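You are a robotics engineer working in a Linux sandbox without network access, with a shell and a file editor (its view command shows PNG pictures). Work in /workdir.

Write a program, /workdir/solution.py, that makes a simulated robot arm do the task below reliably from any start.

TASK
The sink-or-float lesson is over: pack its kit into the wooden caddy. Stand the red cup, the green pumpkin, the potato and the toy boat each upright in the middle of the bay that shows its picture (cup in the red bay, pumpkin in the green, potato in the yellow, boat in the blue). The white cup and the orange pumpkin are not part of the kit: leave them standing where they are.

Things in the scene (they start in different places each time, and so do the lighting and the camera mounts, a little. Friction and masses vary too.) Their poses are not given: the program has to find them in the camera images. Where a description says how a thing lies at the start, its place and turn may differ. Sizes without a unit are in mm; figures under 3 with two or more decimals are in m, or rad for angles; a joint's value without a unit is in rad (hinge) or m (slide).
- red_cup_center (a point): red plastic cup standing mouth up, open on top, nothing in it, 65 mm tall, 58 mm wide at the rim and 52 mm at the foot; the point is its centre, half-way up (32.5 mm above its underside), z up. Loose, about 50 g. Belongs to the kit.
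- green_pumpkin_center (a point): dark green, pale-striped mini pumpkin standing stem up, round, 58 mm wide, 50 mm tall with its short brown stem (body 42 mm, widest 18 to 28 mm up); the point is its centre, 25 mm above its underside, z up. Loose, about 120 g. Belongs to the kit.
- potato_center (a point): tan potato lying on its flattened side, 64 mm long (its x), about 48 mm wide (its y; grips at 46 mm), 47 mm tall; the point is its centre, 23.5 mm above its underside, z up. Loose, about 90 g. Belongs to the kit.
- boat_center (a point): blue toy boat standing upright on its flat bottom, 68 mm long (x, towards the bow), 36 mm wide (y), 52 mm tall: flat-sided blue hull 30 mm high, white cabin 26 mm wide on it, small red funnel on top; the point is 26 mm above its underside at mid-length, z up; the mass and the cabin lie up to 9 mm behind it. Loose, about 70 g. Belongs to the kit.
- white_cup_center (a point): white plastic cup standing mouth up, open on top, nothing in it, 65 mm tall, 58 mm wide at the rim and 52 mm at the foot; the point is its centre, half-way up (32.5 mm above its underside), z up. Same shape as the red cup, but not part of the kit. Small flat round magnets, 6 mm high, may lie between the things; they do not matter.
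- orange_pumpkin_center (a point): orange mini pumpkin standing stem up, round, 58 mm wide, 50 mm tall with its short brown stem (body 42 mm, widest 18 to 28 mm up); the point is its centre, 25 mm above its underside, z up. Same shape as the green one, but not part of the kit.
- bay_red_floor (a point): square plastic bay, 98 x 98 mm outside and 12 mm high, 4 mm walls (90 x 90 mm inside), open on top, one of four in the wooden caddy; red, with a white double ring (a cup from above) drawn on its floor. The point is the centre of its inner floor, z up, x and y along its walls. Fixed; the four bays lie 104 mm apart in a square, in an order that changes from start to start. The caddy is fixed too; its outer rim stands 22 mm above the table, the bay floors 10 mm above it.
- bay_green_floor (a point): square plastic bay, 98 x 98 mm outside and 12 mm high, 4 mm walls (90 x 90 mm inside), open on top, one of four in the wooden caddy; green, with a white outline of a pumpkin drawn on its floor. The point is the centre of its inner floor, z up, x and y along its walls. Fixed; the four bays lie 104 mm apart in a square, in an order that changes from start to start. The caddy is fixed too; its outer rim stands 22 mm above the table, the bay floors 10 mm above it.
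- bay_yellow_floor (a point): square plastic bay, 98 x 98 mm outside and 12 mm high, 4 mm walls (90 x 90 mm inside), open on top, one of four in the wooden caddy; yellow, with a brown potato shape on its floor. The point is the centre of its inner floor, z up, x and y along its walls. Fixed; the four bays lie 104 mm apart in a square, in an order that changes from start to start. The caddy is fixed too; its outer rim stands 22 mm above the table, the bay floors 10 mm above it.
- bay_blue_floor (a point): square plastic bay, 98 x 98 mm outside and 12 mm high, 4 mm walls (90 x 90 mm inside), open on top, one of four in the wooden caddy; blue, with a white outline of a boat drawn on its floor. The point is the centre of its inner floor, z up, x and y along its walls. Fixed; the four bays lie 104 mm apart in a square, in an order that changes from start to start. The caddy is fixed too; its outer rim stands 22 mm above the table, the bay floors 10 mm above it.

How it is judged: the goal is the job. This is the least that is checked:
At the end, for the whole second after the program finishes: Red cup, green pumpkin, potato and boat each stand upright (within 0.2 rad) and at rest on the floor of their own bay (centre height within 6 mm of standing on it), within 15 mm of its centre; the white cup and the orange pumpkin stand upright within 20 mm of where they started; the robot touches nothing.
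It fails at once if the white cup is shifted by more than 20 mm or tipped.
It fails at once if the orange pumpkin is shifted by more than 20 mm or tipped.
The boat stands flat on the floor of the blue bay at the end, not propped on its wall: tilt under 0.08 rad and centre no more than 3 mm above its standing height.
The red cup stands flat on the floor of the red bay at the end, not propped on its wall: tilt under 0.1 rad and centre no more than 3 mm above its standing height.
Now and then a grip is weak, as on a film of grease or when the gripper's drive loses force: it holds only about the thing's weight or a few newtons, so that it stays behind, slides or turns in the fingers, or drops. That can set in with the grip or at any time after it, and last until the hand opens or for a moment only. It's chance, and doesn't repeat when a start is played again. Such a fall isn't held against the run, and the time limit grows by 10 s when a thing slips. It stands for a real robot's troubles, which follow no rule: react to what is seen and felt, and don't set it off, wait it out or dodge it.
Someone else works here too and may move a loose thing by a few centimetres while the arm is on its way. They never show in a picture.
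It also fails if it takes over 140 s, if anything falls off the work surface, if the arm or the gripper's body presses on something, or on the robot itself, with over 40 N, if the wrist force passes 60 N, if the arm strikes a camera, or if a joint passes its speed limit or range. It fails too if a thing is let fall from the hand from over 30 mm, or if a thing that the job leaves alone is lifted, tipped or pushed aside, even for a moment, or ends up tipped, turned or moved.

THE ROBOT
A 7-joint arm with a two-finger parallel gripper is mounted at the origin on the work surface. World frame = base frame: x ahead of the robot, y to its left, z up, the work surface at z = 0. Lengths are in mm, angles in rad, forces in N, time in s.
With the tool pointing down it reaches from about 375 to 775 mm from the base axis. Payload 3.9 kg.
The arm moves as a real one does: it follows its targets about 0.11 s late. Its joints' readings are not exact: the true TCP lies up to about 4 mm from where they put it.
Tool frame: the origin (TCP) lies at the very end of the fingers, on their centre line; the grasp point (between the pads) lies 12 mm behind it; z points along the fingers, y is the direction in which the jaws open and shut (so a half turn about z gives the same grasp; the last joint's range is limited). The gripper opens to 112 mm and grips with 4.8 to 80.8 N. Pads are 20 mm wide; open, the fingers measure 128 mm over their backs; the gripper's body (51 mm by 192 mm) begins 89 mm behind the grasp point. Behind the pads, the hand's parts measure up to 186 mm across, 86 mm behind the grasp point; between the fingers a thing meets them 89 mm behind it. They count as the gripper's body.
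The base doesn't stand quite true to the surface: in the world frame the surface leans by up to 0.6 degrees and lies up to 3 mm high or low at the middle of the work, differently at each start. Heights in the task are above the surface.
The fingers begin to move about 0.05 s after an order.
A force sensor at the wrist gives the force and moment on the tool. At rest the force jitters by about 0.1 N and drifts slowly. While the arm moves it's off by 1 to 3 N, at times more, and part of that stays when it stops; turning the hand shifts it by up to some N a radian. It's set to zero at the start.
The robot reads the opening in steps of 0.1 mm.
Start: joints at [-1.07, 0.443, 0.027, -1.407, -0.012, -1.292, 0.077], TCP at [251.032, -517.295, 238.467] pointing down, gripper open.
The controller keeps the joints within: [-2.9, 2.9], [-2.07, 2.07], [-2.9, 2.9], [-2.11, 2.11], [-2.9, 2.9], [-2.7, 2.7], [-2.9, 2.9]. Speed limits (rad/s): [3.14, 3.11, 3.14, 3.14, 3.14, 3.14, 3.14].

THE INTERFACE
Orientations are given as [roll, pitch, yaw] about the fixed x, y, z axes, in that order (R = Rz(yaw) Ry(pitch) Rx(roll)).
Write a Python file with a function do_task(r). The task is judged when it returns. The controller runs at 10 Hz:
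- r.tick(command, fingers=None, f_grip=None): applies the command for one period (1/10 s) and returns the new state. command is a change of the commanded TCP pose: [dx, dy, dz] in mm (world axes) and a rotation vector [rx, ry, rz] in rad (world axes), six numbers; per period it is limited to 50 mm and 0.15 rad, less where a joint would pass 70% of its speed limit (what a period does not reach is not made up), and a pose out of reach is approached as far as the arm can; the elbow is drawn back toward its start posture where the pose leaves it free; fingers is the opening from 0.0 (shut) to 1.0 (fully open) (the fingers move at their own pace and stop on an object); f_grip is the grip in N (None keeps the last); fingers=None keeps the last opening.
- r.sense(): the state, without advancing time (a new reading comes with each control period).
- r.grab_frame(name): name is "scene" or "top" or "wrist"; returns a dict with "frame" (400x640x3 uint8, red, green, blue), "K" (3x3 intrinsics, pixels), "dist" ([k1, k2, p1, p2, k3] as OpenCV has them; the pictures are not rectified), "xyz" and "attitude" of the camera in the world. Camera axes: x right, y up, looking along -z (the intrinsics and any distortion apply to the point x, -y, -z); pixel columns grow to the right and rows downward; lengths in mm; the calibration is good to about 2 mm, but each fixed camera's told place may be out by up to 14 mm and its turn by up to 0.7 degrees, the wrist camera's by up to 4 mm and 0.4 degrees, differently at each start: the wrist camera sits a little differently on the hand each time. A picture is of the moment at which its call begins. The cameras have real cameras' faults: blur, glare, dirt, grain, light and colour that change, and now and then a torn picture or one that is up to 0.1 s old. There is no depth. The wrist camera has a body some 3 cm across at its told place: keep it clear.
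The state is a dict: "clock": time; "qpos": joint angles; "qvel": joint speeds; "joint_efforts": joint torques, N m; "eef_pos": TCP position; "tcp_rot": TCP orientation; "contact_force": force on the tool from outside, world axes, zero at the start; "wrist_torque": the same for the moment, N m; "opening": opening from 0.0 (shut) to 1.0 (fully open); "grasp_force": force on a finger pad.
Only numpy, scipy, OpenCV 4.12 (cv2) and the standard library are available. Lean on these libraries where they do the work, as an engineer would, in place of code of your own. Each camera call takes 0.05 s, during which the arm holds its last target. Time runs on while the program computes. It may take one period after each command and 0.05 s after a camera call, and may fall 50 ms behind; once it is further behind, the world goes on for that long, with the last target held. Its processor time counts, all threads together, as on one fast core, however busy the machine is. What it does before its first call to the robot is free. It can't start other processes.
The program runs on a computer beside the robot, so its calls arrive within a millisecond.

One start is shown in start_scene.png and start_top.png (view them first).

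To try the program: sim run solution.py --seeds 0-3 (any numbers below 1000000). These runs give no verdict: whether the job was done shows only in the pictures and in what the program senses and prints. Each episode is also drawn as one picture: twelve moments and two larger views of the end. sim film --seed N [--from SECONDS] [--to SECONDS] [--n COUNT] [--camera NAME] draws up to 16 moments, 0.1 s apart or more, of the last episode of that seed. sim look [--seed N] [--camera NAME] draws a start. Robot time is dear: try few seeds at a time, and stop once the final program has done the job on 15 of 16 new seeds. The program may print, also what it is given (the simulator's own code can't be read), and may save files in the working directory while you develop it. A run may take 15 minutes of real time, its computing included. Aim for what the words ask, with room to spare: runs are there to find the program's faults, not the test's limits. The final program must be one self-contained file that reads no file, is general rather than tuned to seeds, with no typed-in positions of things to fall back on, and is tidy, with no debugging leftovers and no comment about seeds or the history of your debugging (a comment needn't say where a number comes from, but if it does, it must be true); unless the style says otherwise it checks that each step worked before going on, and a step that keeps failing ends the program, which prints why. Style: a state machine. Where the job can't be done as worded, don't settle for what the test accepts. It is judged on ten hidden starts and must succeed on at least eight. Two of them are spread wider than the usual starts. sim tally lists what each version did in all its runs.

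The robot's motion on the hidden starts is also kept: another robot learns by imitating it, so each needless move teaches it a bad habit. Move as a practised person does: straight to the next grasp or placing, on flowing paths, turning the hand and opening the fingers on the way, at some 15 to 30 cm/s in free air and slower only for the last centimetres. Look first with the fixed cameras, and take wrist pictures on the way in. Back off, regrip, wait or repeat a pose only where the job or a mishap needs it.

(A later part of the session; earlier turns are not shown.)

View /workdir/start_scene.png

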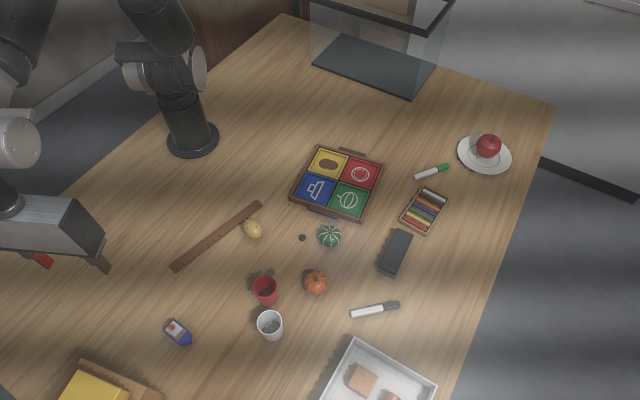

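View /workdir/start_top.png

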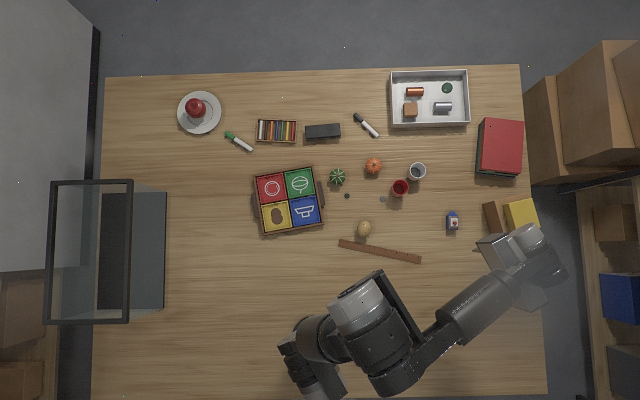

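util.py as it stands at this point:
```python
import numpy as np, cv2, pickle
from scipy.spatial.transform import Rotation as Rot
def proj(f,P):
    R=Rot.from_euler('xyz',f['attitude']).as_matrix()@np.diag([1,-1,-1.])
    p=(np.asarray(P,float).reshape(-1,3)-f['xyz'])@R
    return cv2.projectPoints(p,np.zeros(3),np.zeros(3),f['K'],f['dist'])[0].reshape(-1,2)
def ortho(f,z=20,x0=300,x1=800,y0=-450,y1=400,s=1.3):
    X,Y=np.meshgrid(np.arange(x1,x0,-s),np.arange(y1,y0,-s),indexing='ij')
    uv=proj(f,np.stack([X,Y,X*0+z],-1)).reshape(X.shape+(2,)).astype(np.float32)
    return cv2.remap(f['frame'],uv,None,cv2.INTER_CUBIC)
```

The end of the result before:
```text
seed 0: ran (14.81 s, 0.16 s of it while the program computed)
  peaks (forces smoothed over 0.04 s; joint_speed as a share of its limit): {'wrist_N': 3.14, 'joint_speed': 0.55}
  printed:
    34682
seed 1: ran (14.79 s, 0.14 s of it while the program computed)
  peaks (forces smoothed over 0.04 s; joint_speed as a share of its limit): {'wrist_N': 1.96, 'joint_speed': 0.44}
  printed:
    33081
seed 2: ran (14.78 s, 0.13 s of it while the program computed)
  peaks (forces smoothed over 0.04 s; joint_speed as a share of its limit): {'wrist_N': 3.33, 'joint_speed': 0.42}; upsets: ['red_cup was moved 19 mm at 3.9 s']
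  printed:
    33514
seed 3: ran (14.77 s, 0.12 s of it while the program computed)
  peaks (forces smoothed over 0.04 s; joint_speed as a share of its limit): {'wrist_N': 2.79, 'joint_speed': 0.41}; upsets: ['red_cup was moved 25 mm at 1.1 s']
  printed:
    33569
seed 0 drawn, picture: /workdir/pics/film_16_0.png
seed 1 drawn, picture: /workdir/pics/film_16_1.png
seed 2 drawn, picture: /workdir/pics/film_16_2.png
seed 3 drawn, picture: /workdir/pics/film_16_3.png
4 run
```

```bash
cd /workdir; cat > t5.py <<'E'
from util import *
import glob
np.set_printoptions(precision=2,suppress=True,linewidth=200)
for k,fn in enumerate([34682,33081,33514,33569]):
    o,res,cad,log,ext=pickle.load(open('sv/%d.pkl'%fn,'rb'))
    fr=[l[2]['frame'] for l in log if l[2]]
    sel=[fr[i] for i in (3,9,16,19,26,29,39,44,46,49)]
    cv2.imwrite('m%d.png'%k,np.vstack([np.hstack(sel[i:i+2]) for i in range(0,10,2)])[...,::-1])
    if k==0:
        for s,c,f in log[:24]+log[78:]: print('%.2f'%s['clock'],c,s['eef_pos'],s['tcp_rot'],'%.1f'%(s['opening']*112),s['contact_force'],s['grasp_force'],s['qpos'])
        cv2.imwrite('m.png',np.vstack([np.hstack([e['frame'] for e in ext[i:i+2]]) for i in (0,2)])[...,::-1])
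E
python3 t5.py
```

View /workdir/m0.png

View /workdir/m3.png

View /workdir/pics/film_16_1.png

```text
0.41 [ 255.51 -515.83  236.41   -1.11] [ 250.96 -516.93  237.83] [-3.14  0.   -1.12] 109.2 [-0.11 -0.05  0.03] 0.0 [-1.07  0.44  0.03 -1.41 -0.01 -1.29  0.08]
0.51 [ 268.29 -512.6   232.42   -1.09] [ 253.4  -515.93  237.74] [-3.14  0.   -1.11] 98.4 [-1.79  0.38  0.41] 0.0 [-1.07  0.44  0.03 -1.41 -0.01 -1.29  0.08]
0.66 [ 287.91 -507.65  226.29   -1.05] [ 269.28 -511.99  233.45] [-3.14 -0.   -1.08] 85.1 [-1.81  0.12  0.7 ] 0.0 [-1.05  0.45  0.04 -1.41 -0.02 -1.28  0.08]
0.76 [ 313.01 -501.32  218.44   -1.  ] [ 286.86 -507.45  227.11] [ 3.14  0.   -1.05] 84.1 [-3.7  -1.28  1.18] 0.0 [-1.03  0.46  0.05 -1.41 -0.03 -1.27  0.08]
0.91 [ 342.21 -493.95  209.32   -0.94] [ 318.2  -499.29  217.07] [-3.14  0.   -0.99] 83.9 [-2.6  -0.32 -0.67] 0.0 [-0.99  0.48  0.08 -1.4  -0.04 -1.26  0.08]
1.01 [ 374.16 -485.89  199.33   -0.88] [ 342.36 -494.62  210.09] [ 3.14  0.   -0.94] 83.9 [-1.84  0.2  -0.03] 0.0 [-0.96  0.5   0.09 -1.38 -0.05 -1.26  0.08]
1.16 [ 407.47 -477.49  188.92   -0.82] [ 380.11 -483.69  197.62] [-3.14  0.   -0.87] 83.9 [-3.06  0.6   0.  ] 0.0 [-0.92  0.54  0.12 -1.36 -0.06 -1.25  0.08]
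1.26 [ 440.79 -469.08  178.51   -0.76] [ 406.99 -478.77  190.17] [ 3.14 -0.   -0.82] 83.9 [-3.96 -0.25  0.25] 0.0 [-0.89  0.57  0.14 -1.33 -0.08 -1.25  0.08]
1.41 [ 472.73 -461.03  168.53   -0.69] [ 446.83 -467.46  176.76] [-3.14 -0.   -0.75] 83.9 [-4.59  1.41 -0.88] 0.0 [-0.85  0.61  0.17 -1.29 -0.1  -1.25  0.07]
1.51 [ 501.94 -453.66  159.4    -0.64] [ 473.67 -463.8   169.98] [ 3.14 -0.01 -0.7 ] 83.9 [-2.97 -0.1  -0.16] 0.0 [-0.82  0.64  0.18 -1.25 -0.12 -1.25  0.06]
1.66 [ 527.04 -447.33  151.55   -0.59] [ 507.47 -452.7   157.75] [-3.14 -0.   -0.63] 83.9 [-4.53  0.35  0.01] 0.0 [-0.79  0.69  0.21 -1.2  -0.14 -1.26  0.05]
1.76 [ 546.66 -442.37  145.42   -0.55] [ 527.35 -449.27  152.73] [ 3.14 -0.   -0.59] 83.9 [-4.48  0.   -0.66] 0.0 [-0.76  0.72  0.22 -1.16 -0.15 -1.27  0.04]
1.91 [ 559.44 -439.15  141.43   -0.53] [ 549.89 -441.51  144.11] [-3.14 -0.   -0.55] 83.9 [-4.4  -0.18 -0.55] 0.0 [-0.74  0.76  0.23 -1.12 -0.17 -1.28  0.03]
2.01 [ 564.   -438.    140.     -0.52] [ 558.81 -440.15  142.16] [ 3.14 -0.   -0.53] 83.9 [-3.8  -0.77 -0.12] 0.0 [-0.73  0.77  0.24 -1.1  -0.17 -1.29  0.02]
2.16 [ 564.   -438.    135.93   -0.52] [ 564.59 -437.9   139.66] [-3.14 -0.   -0.52] 83.9 [-4.97 -0.36 -0.41] 0.0 [-0.72  0.78  0.24 -1.08 -0.17 -1.3   0.01]
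2.26 [ 564.   -438.    125.74   -0.52] [ 565.98 -437.48  137.58] [-3.14 -0.   -0.52] 83.9 [-4.46  0.07  1.42] 0.0 [-0.72  0.78  0.24 -1.08 -0.17 -1.29  0.01]
2.41 [ 564.   -438.    112.5    -0.52] [ 565.26 -439.38  126.47] [ 3.14 -0.   -0.52] 83.9 [-4.57 -0.5   0.42] 0.0 [-0.72  0.79  0.23 -1.1  -0.17 -1.27  0.01]
2.51 [ 564.   -438.     99.26   -0.52] [ 564.92 -439.23  114.35] [ 3.14 -0.   -0.52] 83.9 [-5.38 -1.11 -0.51] 0.0 [-0.72  0.8   0.22 -1.11 -0.17 -1.24  0.01]
2.66 [ 564.   -438.     89.07   -0.52] [ 563.75 -438.28   97.83] [ 3.14  0.   -0.52] 83.9 [-4.79 -0.38 -0.01] 0.0 [-0.71  0.82  0.21 -1.13 -0.16 -1.21  0.01]
2.76 [ 564.   -438.     85.     -0.52] [ 564.17 -438.32   90.34] [ 3.14  0.   -0.52] 83.9 [-4.28  0.13 -1.01] 0.0 [-0.71  0.82  0.2  -1.13 -0.16 -1.2   0.01]
2.96 [ 564.52 -435.9    85.8    -0.51] [ 563.95 -438.02   85.09] [ 3.14  0.   -0.52] 83.9 [-4.8  -0.71  0.21] 0.0 [-0.71  0.83  0.2  -1.14 -0.16 -1.19  0.01]
3.06 [ 565.99 -430.02   88.05   -0.49] [ 564.1 -435.5   84. ] [-3.14  0.   -0.51] 83.9 [-4.63 -1.01  0.7 ] 0.0 [-0.7   0.83  0.2  -1.14 -0.16 -1.19 -0.  ]
3.21 [ 568.25 -421.     91.49   -0.45] [ 564.92 -428.34   83.99] [-3.14  0.01 -0.48] 83.9 [-5.34 -1.62 -0.54] 0.0 [-0.7   0.82  0.2  -1.15 -0.16 -1.19 -0.02]
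3.31 [ 571.14 -409.45   95.9    -0.4 ] [ 566.06 -421.74   88.64] [ 3.14  0.01 -0.45] 83.9 [-4.76 -1.86 -0.5 ] 0.0 [-0.69  0.81  0.2  -1.16 -0.16 -1.19 -0.04]
10.31 [ 594.   -120.     89.07    1.  ] [ 593.71 -120.33   97.75] [-3.14  0.    1.  ] 83.9 [ -9.28 -11.19   0.14] 0.0 [-0.24  0.61  0.16 -1.53 -0.11 -1.02 -1.05]
10.41 [ 594. -120.   85.    1.] [ 594.18 -120.28   90.3 ] [-3.14  0.    1.  ] 83.9 [ -9.58 -10.34  -0.18] 0.0 [-0.24  0.62  0.16 -1.53 -0.11 -1.   -1.05]
10.61 [ 592.48 -114.01   85.8     0.99] [ 593.64 -119.51   84.94] [-3.14  0.    1.  ] 81.3 [ -8.76 -11.76   0.01] 0.0 [-0.23  0.62  0.15 -1.54 -0.1  -0.99 -1.05]
10.71 [588.23 -97.25  88.05   0.94] [ 591.07 -113.09   83.06] [-3.14  0.    0.98] 70.4 [ -8.55 -12.55   0.37] 0.0 [-0.22  0.62  0.14 -1.55 -0.1  -0.99 -1.03]
10.86 [581.7  -71.51  91.49   0.88] [585.73 -94.01  83.72] [-3.13  0.    0.93] 51.9 [ -9.19 -12.67  -0.39] 0.0 [-0.18  0.61  0.12 -1.57 -0.08 -0.98 -0.96]
10.96 [573.35 -38.58  95.9    0.8 ] [579.76 -71.94  86.49] [-3.13  0.01  0.87] 39.5 [ -7.76 -11.19  -0.76] 0.0 [-0.13  0.59  0.1  -1.59 -0.07 -0.97 -0.87]
11.11 [563.63  -0.26 101.03   0.71] [571.03 -33.41  92.55] [-3.14  0.01  0.79] 20.8 [ -8.56 -12.16  -0.6 ] 0.0 [-0.04  0.57  0.08 -1.62 -0.05 -0.97 -0.74]
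11.21 [553.01  41.65 106.65   0.61] [562.42  -1.68  96.59] [-3.14  0.01  0.7 ] 8.3 [-10.3   -8.08  -1.34] 0.0 [ 0.03  0.55  0.06 -1.64 -0.04 -0.96 -0.6 ]
11.36 [541.92  85.35 112.5    0.5 ] [551.23  47.79 103.76] [-3.14  0.01  0.59] 0.4 [ -9.45 -10.27   0.14] 0.0 [ 0.13  0.53  0.03 -1.65 -0.02 -0.96 -0.42]
11.46 [530.84 129.05 118.35   0.39] [543.57  83.73 108.48] [-3.14  0.    0.49] 0.4 [-8.5  -8.54 -1.58] 0.0 [ 0.22  0.52  0.01 -1.66 -0.01 -0.97 -0.26]
11.61 [520.21 170.96 123.97   0.29] [528.75 135.05 114.33] [-3.14  0.    0.38] 0.4 [-9.67 -7.93  0.03] 0.0 [ 0.33  0.51 -0.01 -1.66  0.01 -0.98 -0.07]
11.71 [510.49 209.28 129.1    0.2 ] [518.38 167.81 118.03] [3.14 0.01 0.29] 0.4 [-9.63 -6.57  0.25] 0.0 [ 0.4   0.51 -0.02 -1.65  0.01 -0.99  0.09]
11.86 [502.14 242.21 133.51   0.12] [507.43 213.58 125.95] [3.14 0.   0.19] 0.4 [-9.96 -6.38 -0.12] 0.0 [ 0.49  0.51 -0.03 -1.63  0.02 -1.01  0.26]
11.96 [495.61 267.95 136.95   0.06] [501.63 239.62 132.11] [ 3.14 -0.    0.12] 0.4 [-7.17 -4.43 -0.27] 0.0 [ 0.54  0.51 -0.04 -1.61  0.02 -1.03  0.38]
12.11 [491.36 284.71 139.2    0.01] [493.56 270.4  136.25] [-3.14 -0.    0.06] 0.4 [-8.22 -3.73 -0.16] 0.0 [ 0.6   0.52 -0.05 -1.58  0.03 -1.04  0.49]
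12.21 [489.84 290.7  140.     0.  ] [490.54 282.57 138.01] [-3.14 -0.    0.02] 0.4 [-8.16 -3.19  0.55] 0.0 [ 0.62  0.52 -0.05 -1.57  0.03 -1.05  0.54]
12.36 [489.84 290.7  135.93   0.  ] [488.69 290.25 138.73] [-3.14 -0.    0.  ] 3.2 [-7.81 -2.15  0.28] 0.0 [ 0.64  0.53 -0.05 -1.56  0.03 -1.06  0.58]
12.46 [489.84 290.7  125.74   0.  ] [489.05 290.34 136.23] [3.14 0.   0.  ] 13.9 [-9.07 -3.32  0.97] 0.0 [ 0.64  0.53 -0.05 -1.56  0.03 -1.05  0.58]
12.61 [489.84 290.7  112.5    0.  ] [490.55 291.11 125.6 ] [-3.14 -0.    0.  ] 32.5 [-8.41 -2.16  0.89] 0.0 [ 0.64  0.54 -0.05 -1.57  0.03 -1.03  0.58]
12.71 [489.84 290.7   99.26   0.  ] [490.43 290.88 113.94] [ 3.14 -0.    0.  ] 45.0 [-8.41 -3.63  0.66] 0.0 [ 0.64  0.56 -0.05 -1.58  0.03 -1.    0.58]
12.86 [489.84 290.7   89.07   0.  ] [489.06 290.66  97.76] [3.14 0.   0.  ] 63.7 [-8.47 -3.18 -0.05] 0.0 [ 0.63  0.58 -0.04 -1.6   0.03 -0.97  0.58]
12.96 [489.84 290.7   85.     0.  ] [489.58 290.74  90.25] [3.14 0.   0.  ] 76.2 [-7.81 -3.32  0.14] 0.0 [ 0.63  0.59 -0.04 -1.61  0.03 -0.95  0.58]
13.11 [489.84 290.7   85.     0.  ] [489.31 290.49  85.16] [-3.14  0.   -0.  ] 94.9 [-7.89 -2.9  -0.23] 0.0 [ 0.63  0.59 -0.04 -1.61  0.03 -0.94  0.58]
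13.21 [489.84 290.7   85.     0.  ] [489.46 290.81  85.04] [-3.14  0.   -0.  ] 107.2 [-7.87 -3.11  0.12] 0.0 [ 0.63  0.59 -0.04 -1.61  0.03 -0.94  0.58]
13.36 [489.84 290.7   85.     0.  ] [489.83 290.67  85.02] [-3.14  0.   -0.  ] 111.8 [-7.78 -2.93  0.24] 0.0 [ 0.63  0.59 -0.04 -1.61  0.03 -0.94  0.58]
13.46 [489.84 290.7   85.     0.  ] [489.52 290.29  84.68] [ 3.14  0.   -0.  ] 111.9 [-8.23 -2.95  0.18] 0.0 [ 0.63  0.59 -0.03 -1.61  0.02 -0.94  0.58]
```

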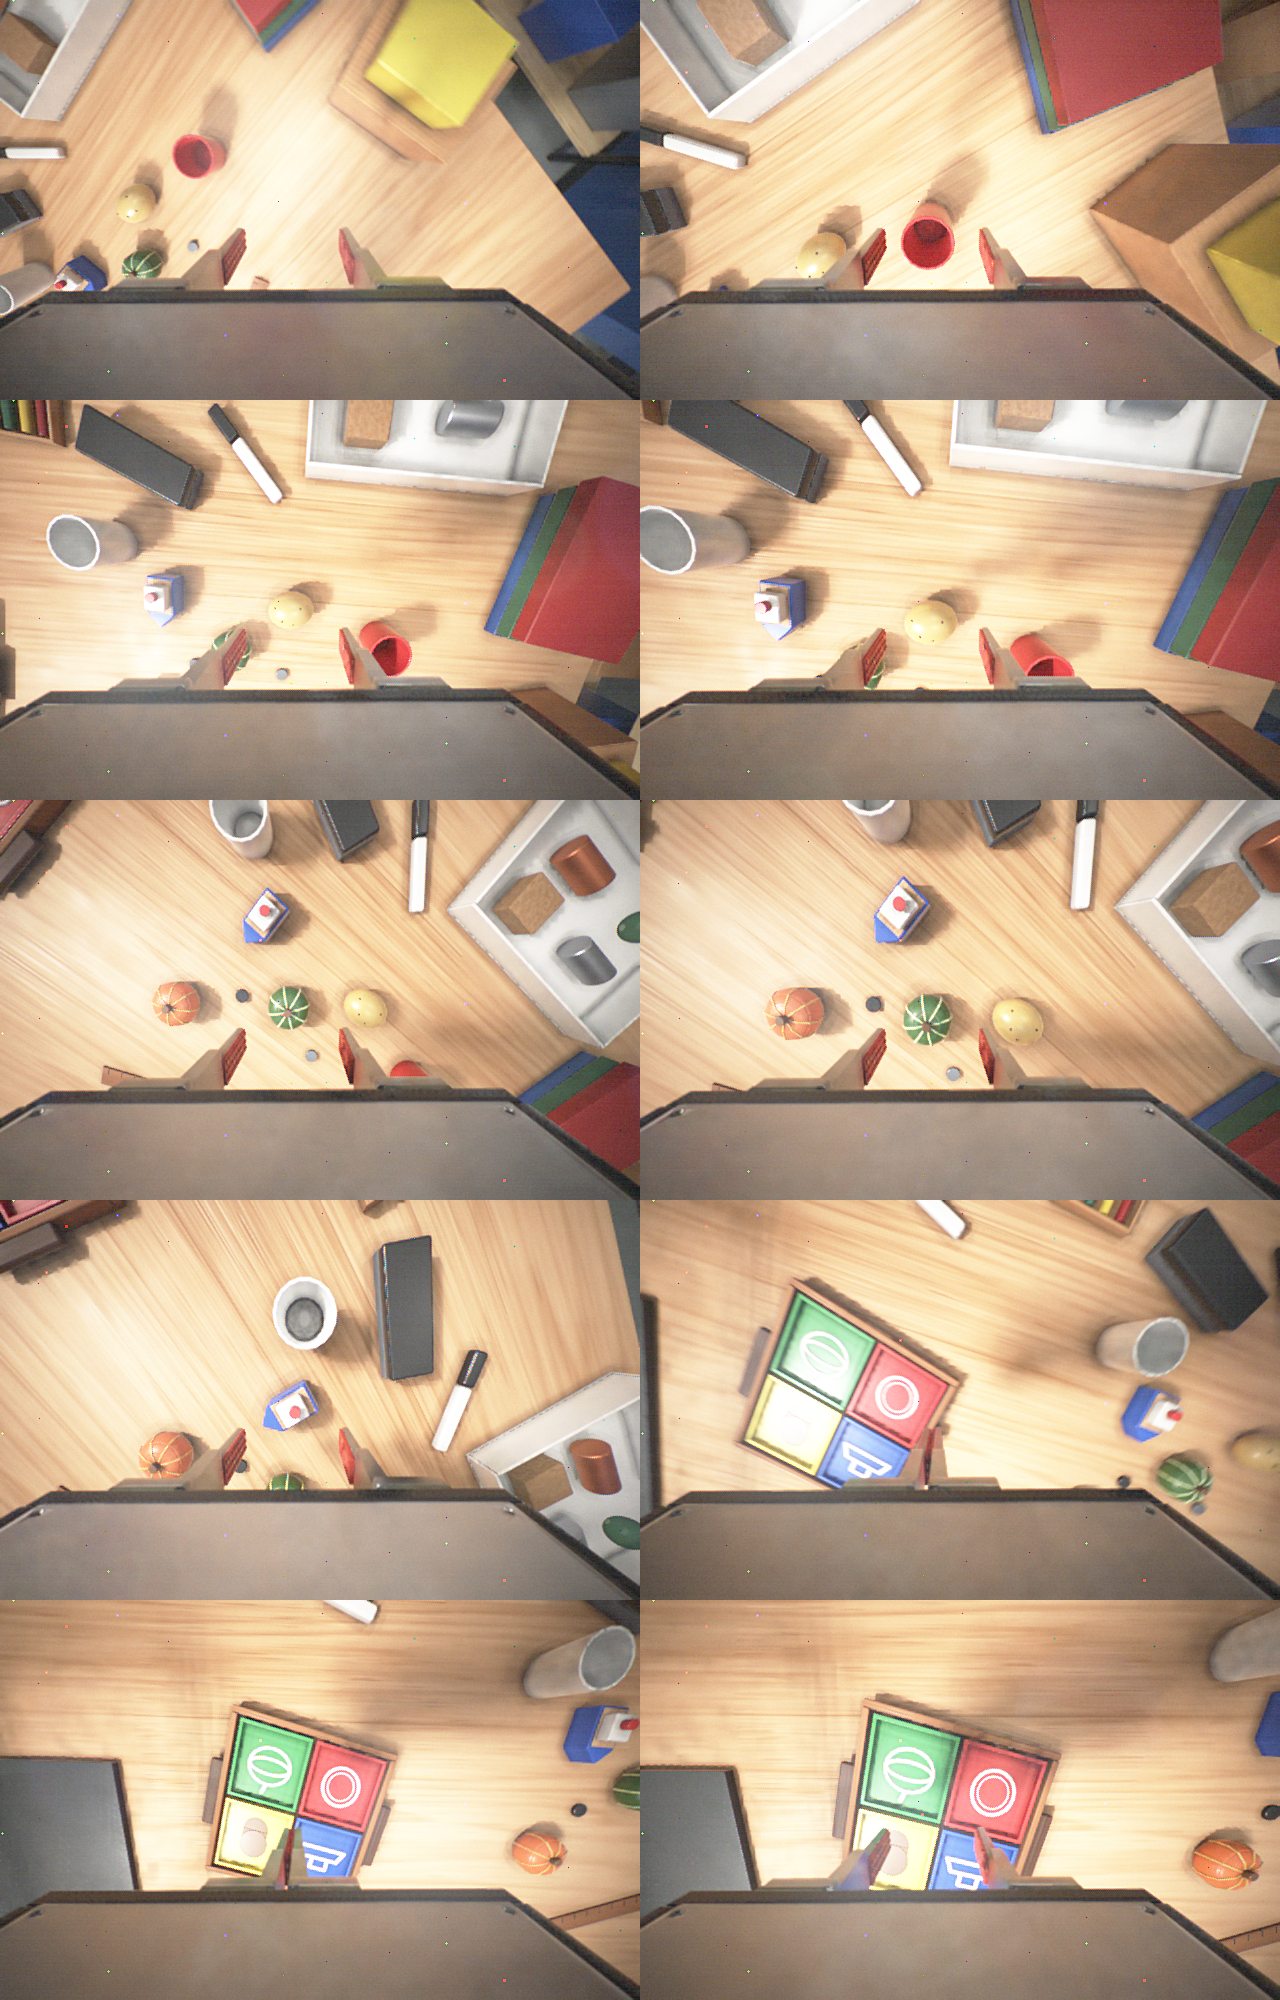

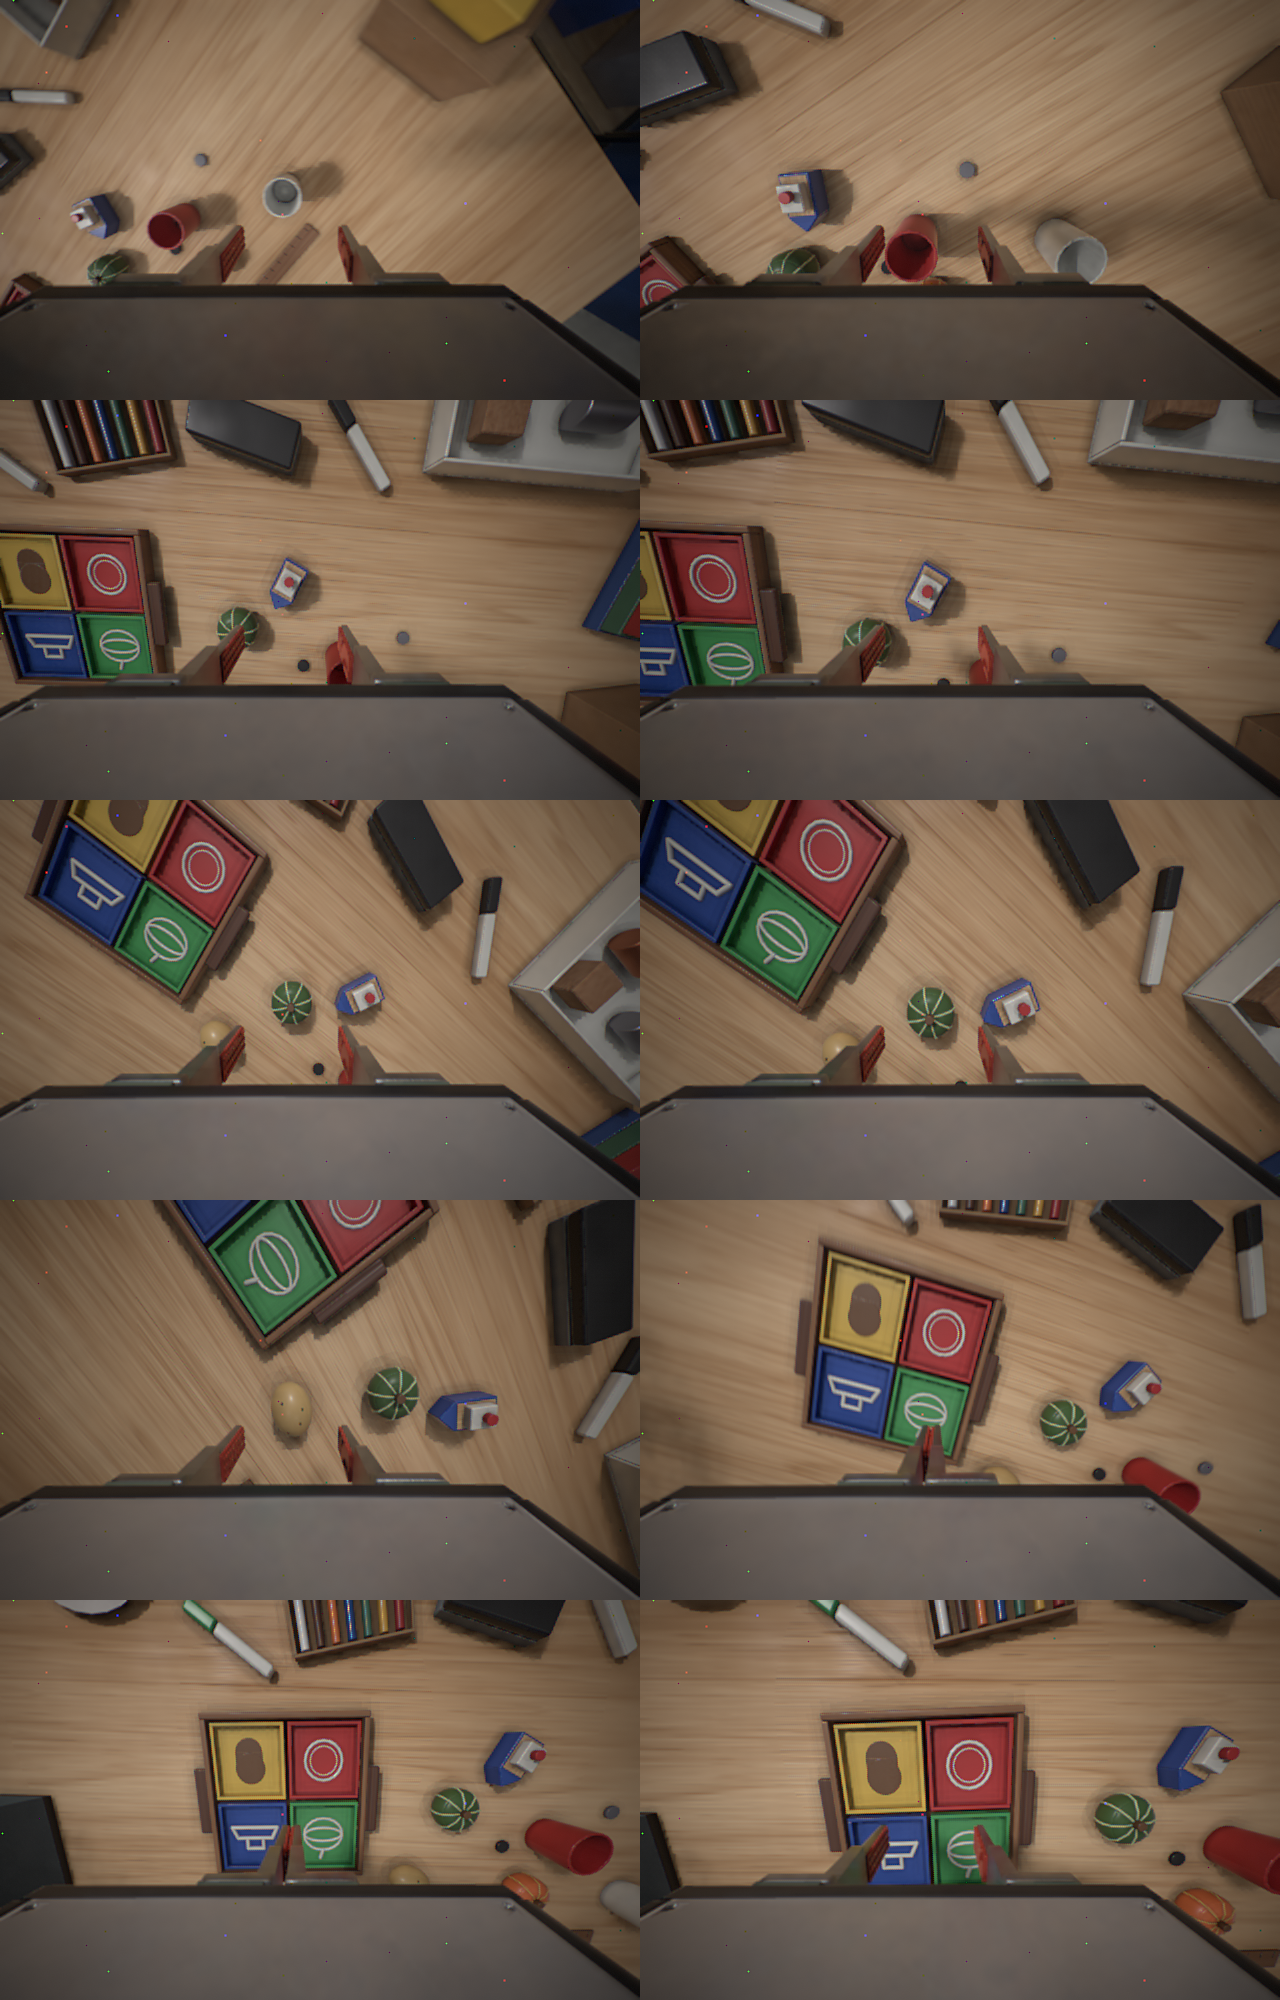

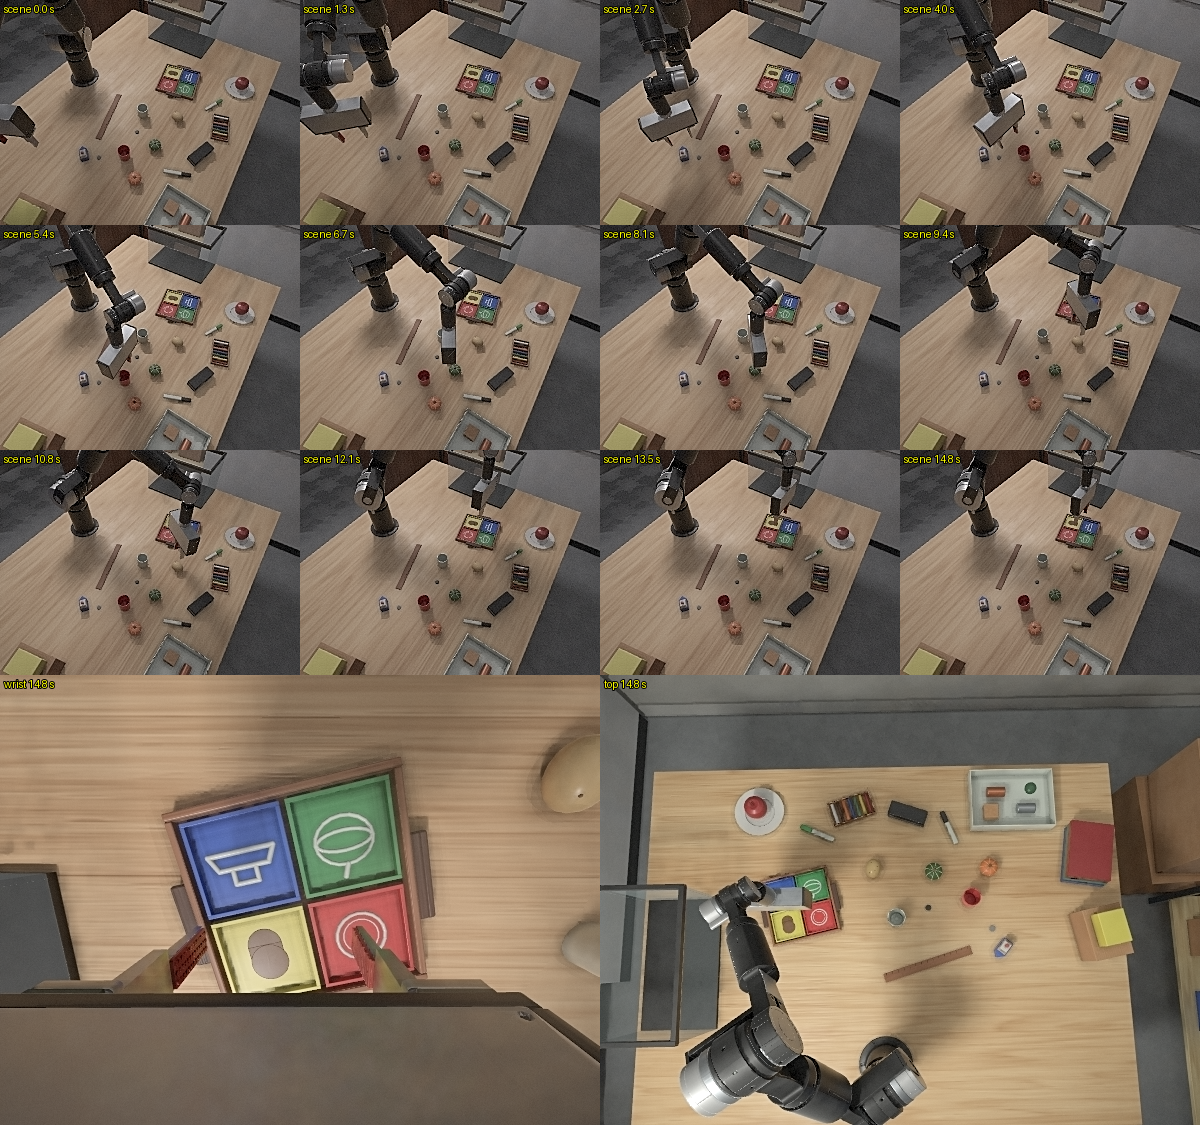

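```bash
cd /workdir; cat > t6.py <<'E'
from util import *
np.set_printoptions(precision=2,suppress=True,linewidth=200)
o,res,cad,log,ext=pickle.load(open('sv/34682.pkl','rb'))
def grid(f,z):
    im=ortho(f,z=z,x0=150,x1=1000,y0=-800,y1=800,s=1.25).copy()
    for x in range(200,1000,100): cv2.line(im,(0,int((1000-x)/1.25)),(1280,int((1000-x)/1.25)),(0,255,255),1); cv2.putText(im,str(x),(0,int((1000-x)/1.25)),0,.5,(255,255,255))
    for y in range(-700,800,100): cv2.line(im,(int((800-y)/1.25),0),(int((800-y)/1.25),700),(0,255,255),1); cv2.putText(im,str(y),(int((800-y)/1.25),15),0,.5,(255,255,255))
    return im
cv2.imwrite('m.png',np.vstack([grid(o['top'],0),grid(o['wrist'],0),grid([l[2] for l in log if l[2]][5],0)])[...,::-1])
ims=[]
for fn in [34682,33081,33514,33569]:
    o,res,cad,log,ext=pickle.load(open('sv/%d.pkl'%fn,'rb'))
    ims.append(cv2.resize(o['wrist']['frame'][210:310,130:450],None,fx=4,fy=4,interpolation=cv2.INTER_CUBIC))
    s,c,f=log[-1]; R=Rot.from_euler('xyz',s['tcp_rot']).as_matrix()
    print(R.T@(f['xyz']-s['eef_pos']),Rot.from_matrix(R.T@Rot.from_euler('xyz',f['attitude']).as_matrix()).as_matrix())
    P=np.array([[x,y,z] for x in(-10,10) for y in (-56,56) for z in (0,-24,-40)])
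    for u in (proj(f,s['eef_pos']+P@R.T)-[130,210]+.5)*4: cv2.circle(ims[-1],tuple(u.astype(int)),2,(0,255,255),-1)
cv2.imwrite('m0.png',np.vstack(ims)[...,::-1])
E
python3 t6.py
```

View /workdir/m.png

View /workdir/m0.png

```text
[  78.86   13.83 -191.53] [[-0.    0.97  0.26]
 [ 1.    0.   -0.  ]
 [-0.    0.26 -0.97]]
[  78.86   13.85 -191.5 ] [[-0.    0.97  0.26]
 [ 1.    0.   -0.  ]
 [-0.    0.26 -0.97]]
[  78.87   13.88 -191.51] [[-0.    0.97  0.26]
 [ 1.    0.   -0.  ]
 [-0.    0.26 -0.97]]
[  78.85   13.86 -191.5 ] [[-0.    0.97  0.26]
 [ 1.    0.   -0.  ]
 [-0.    0.26 -0.97]]
```

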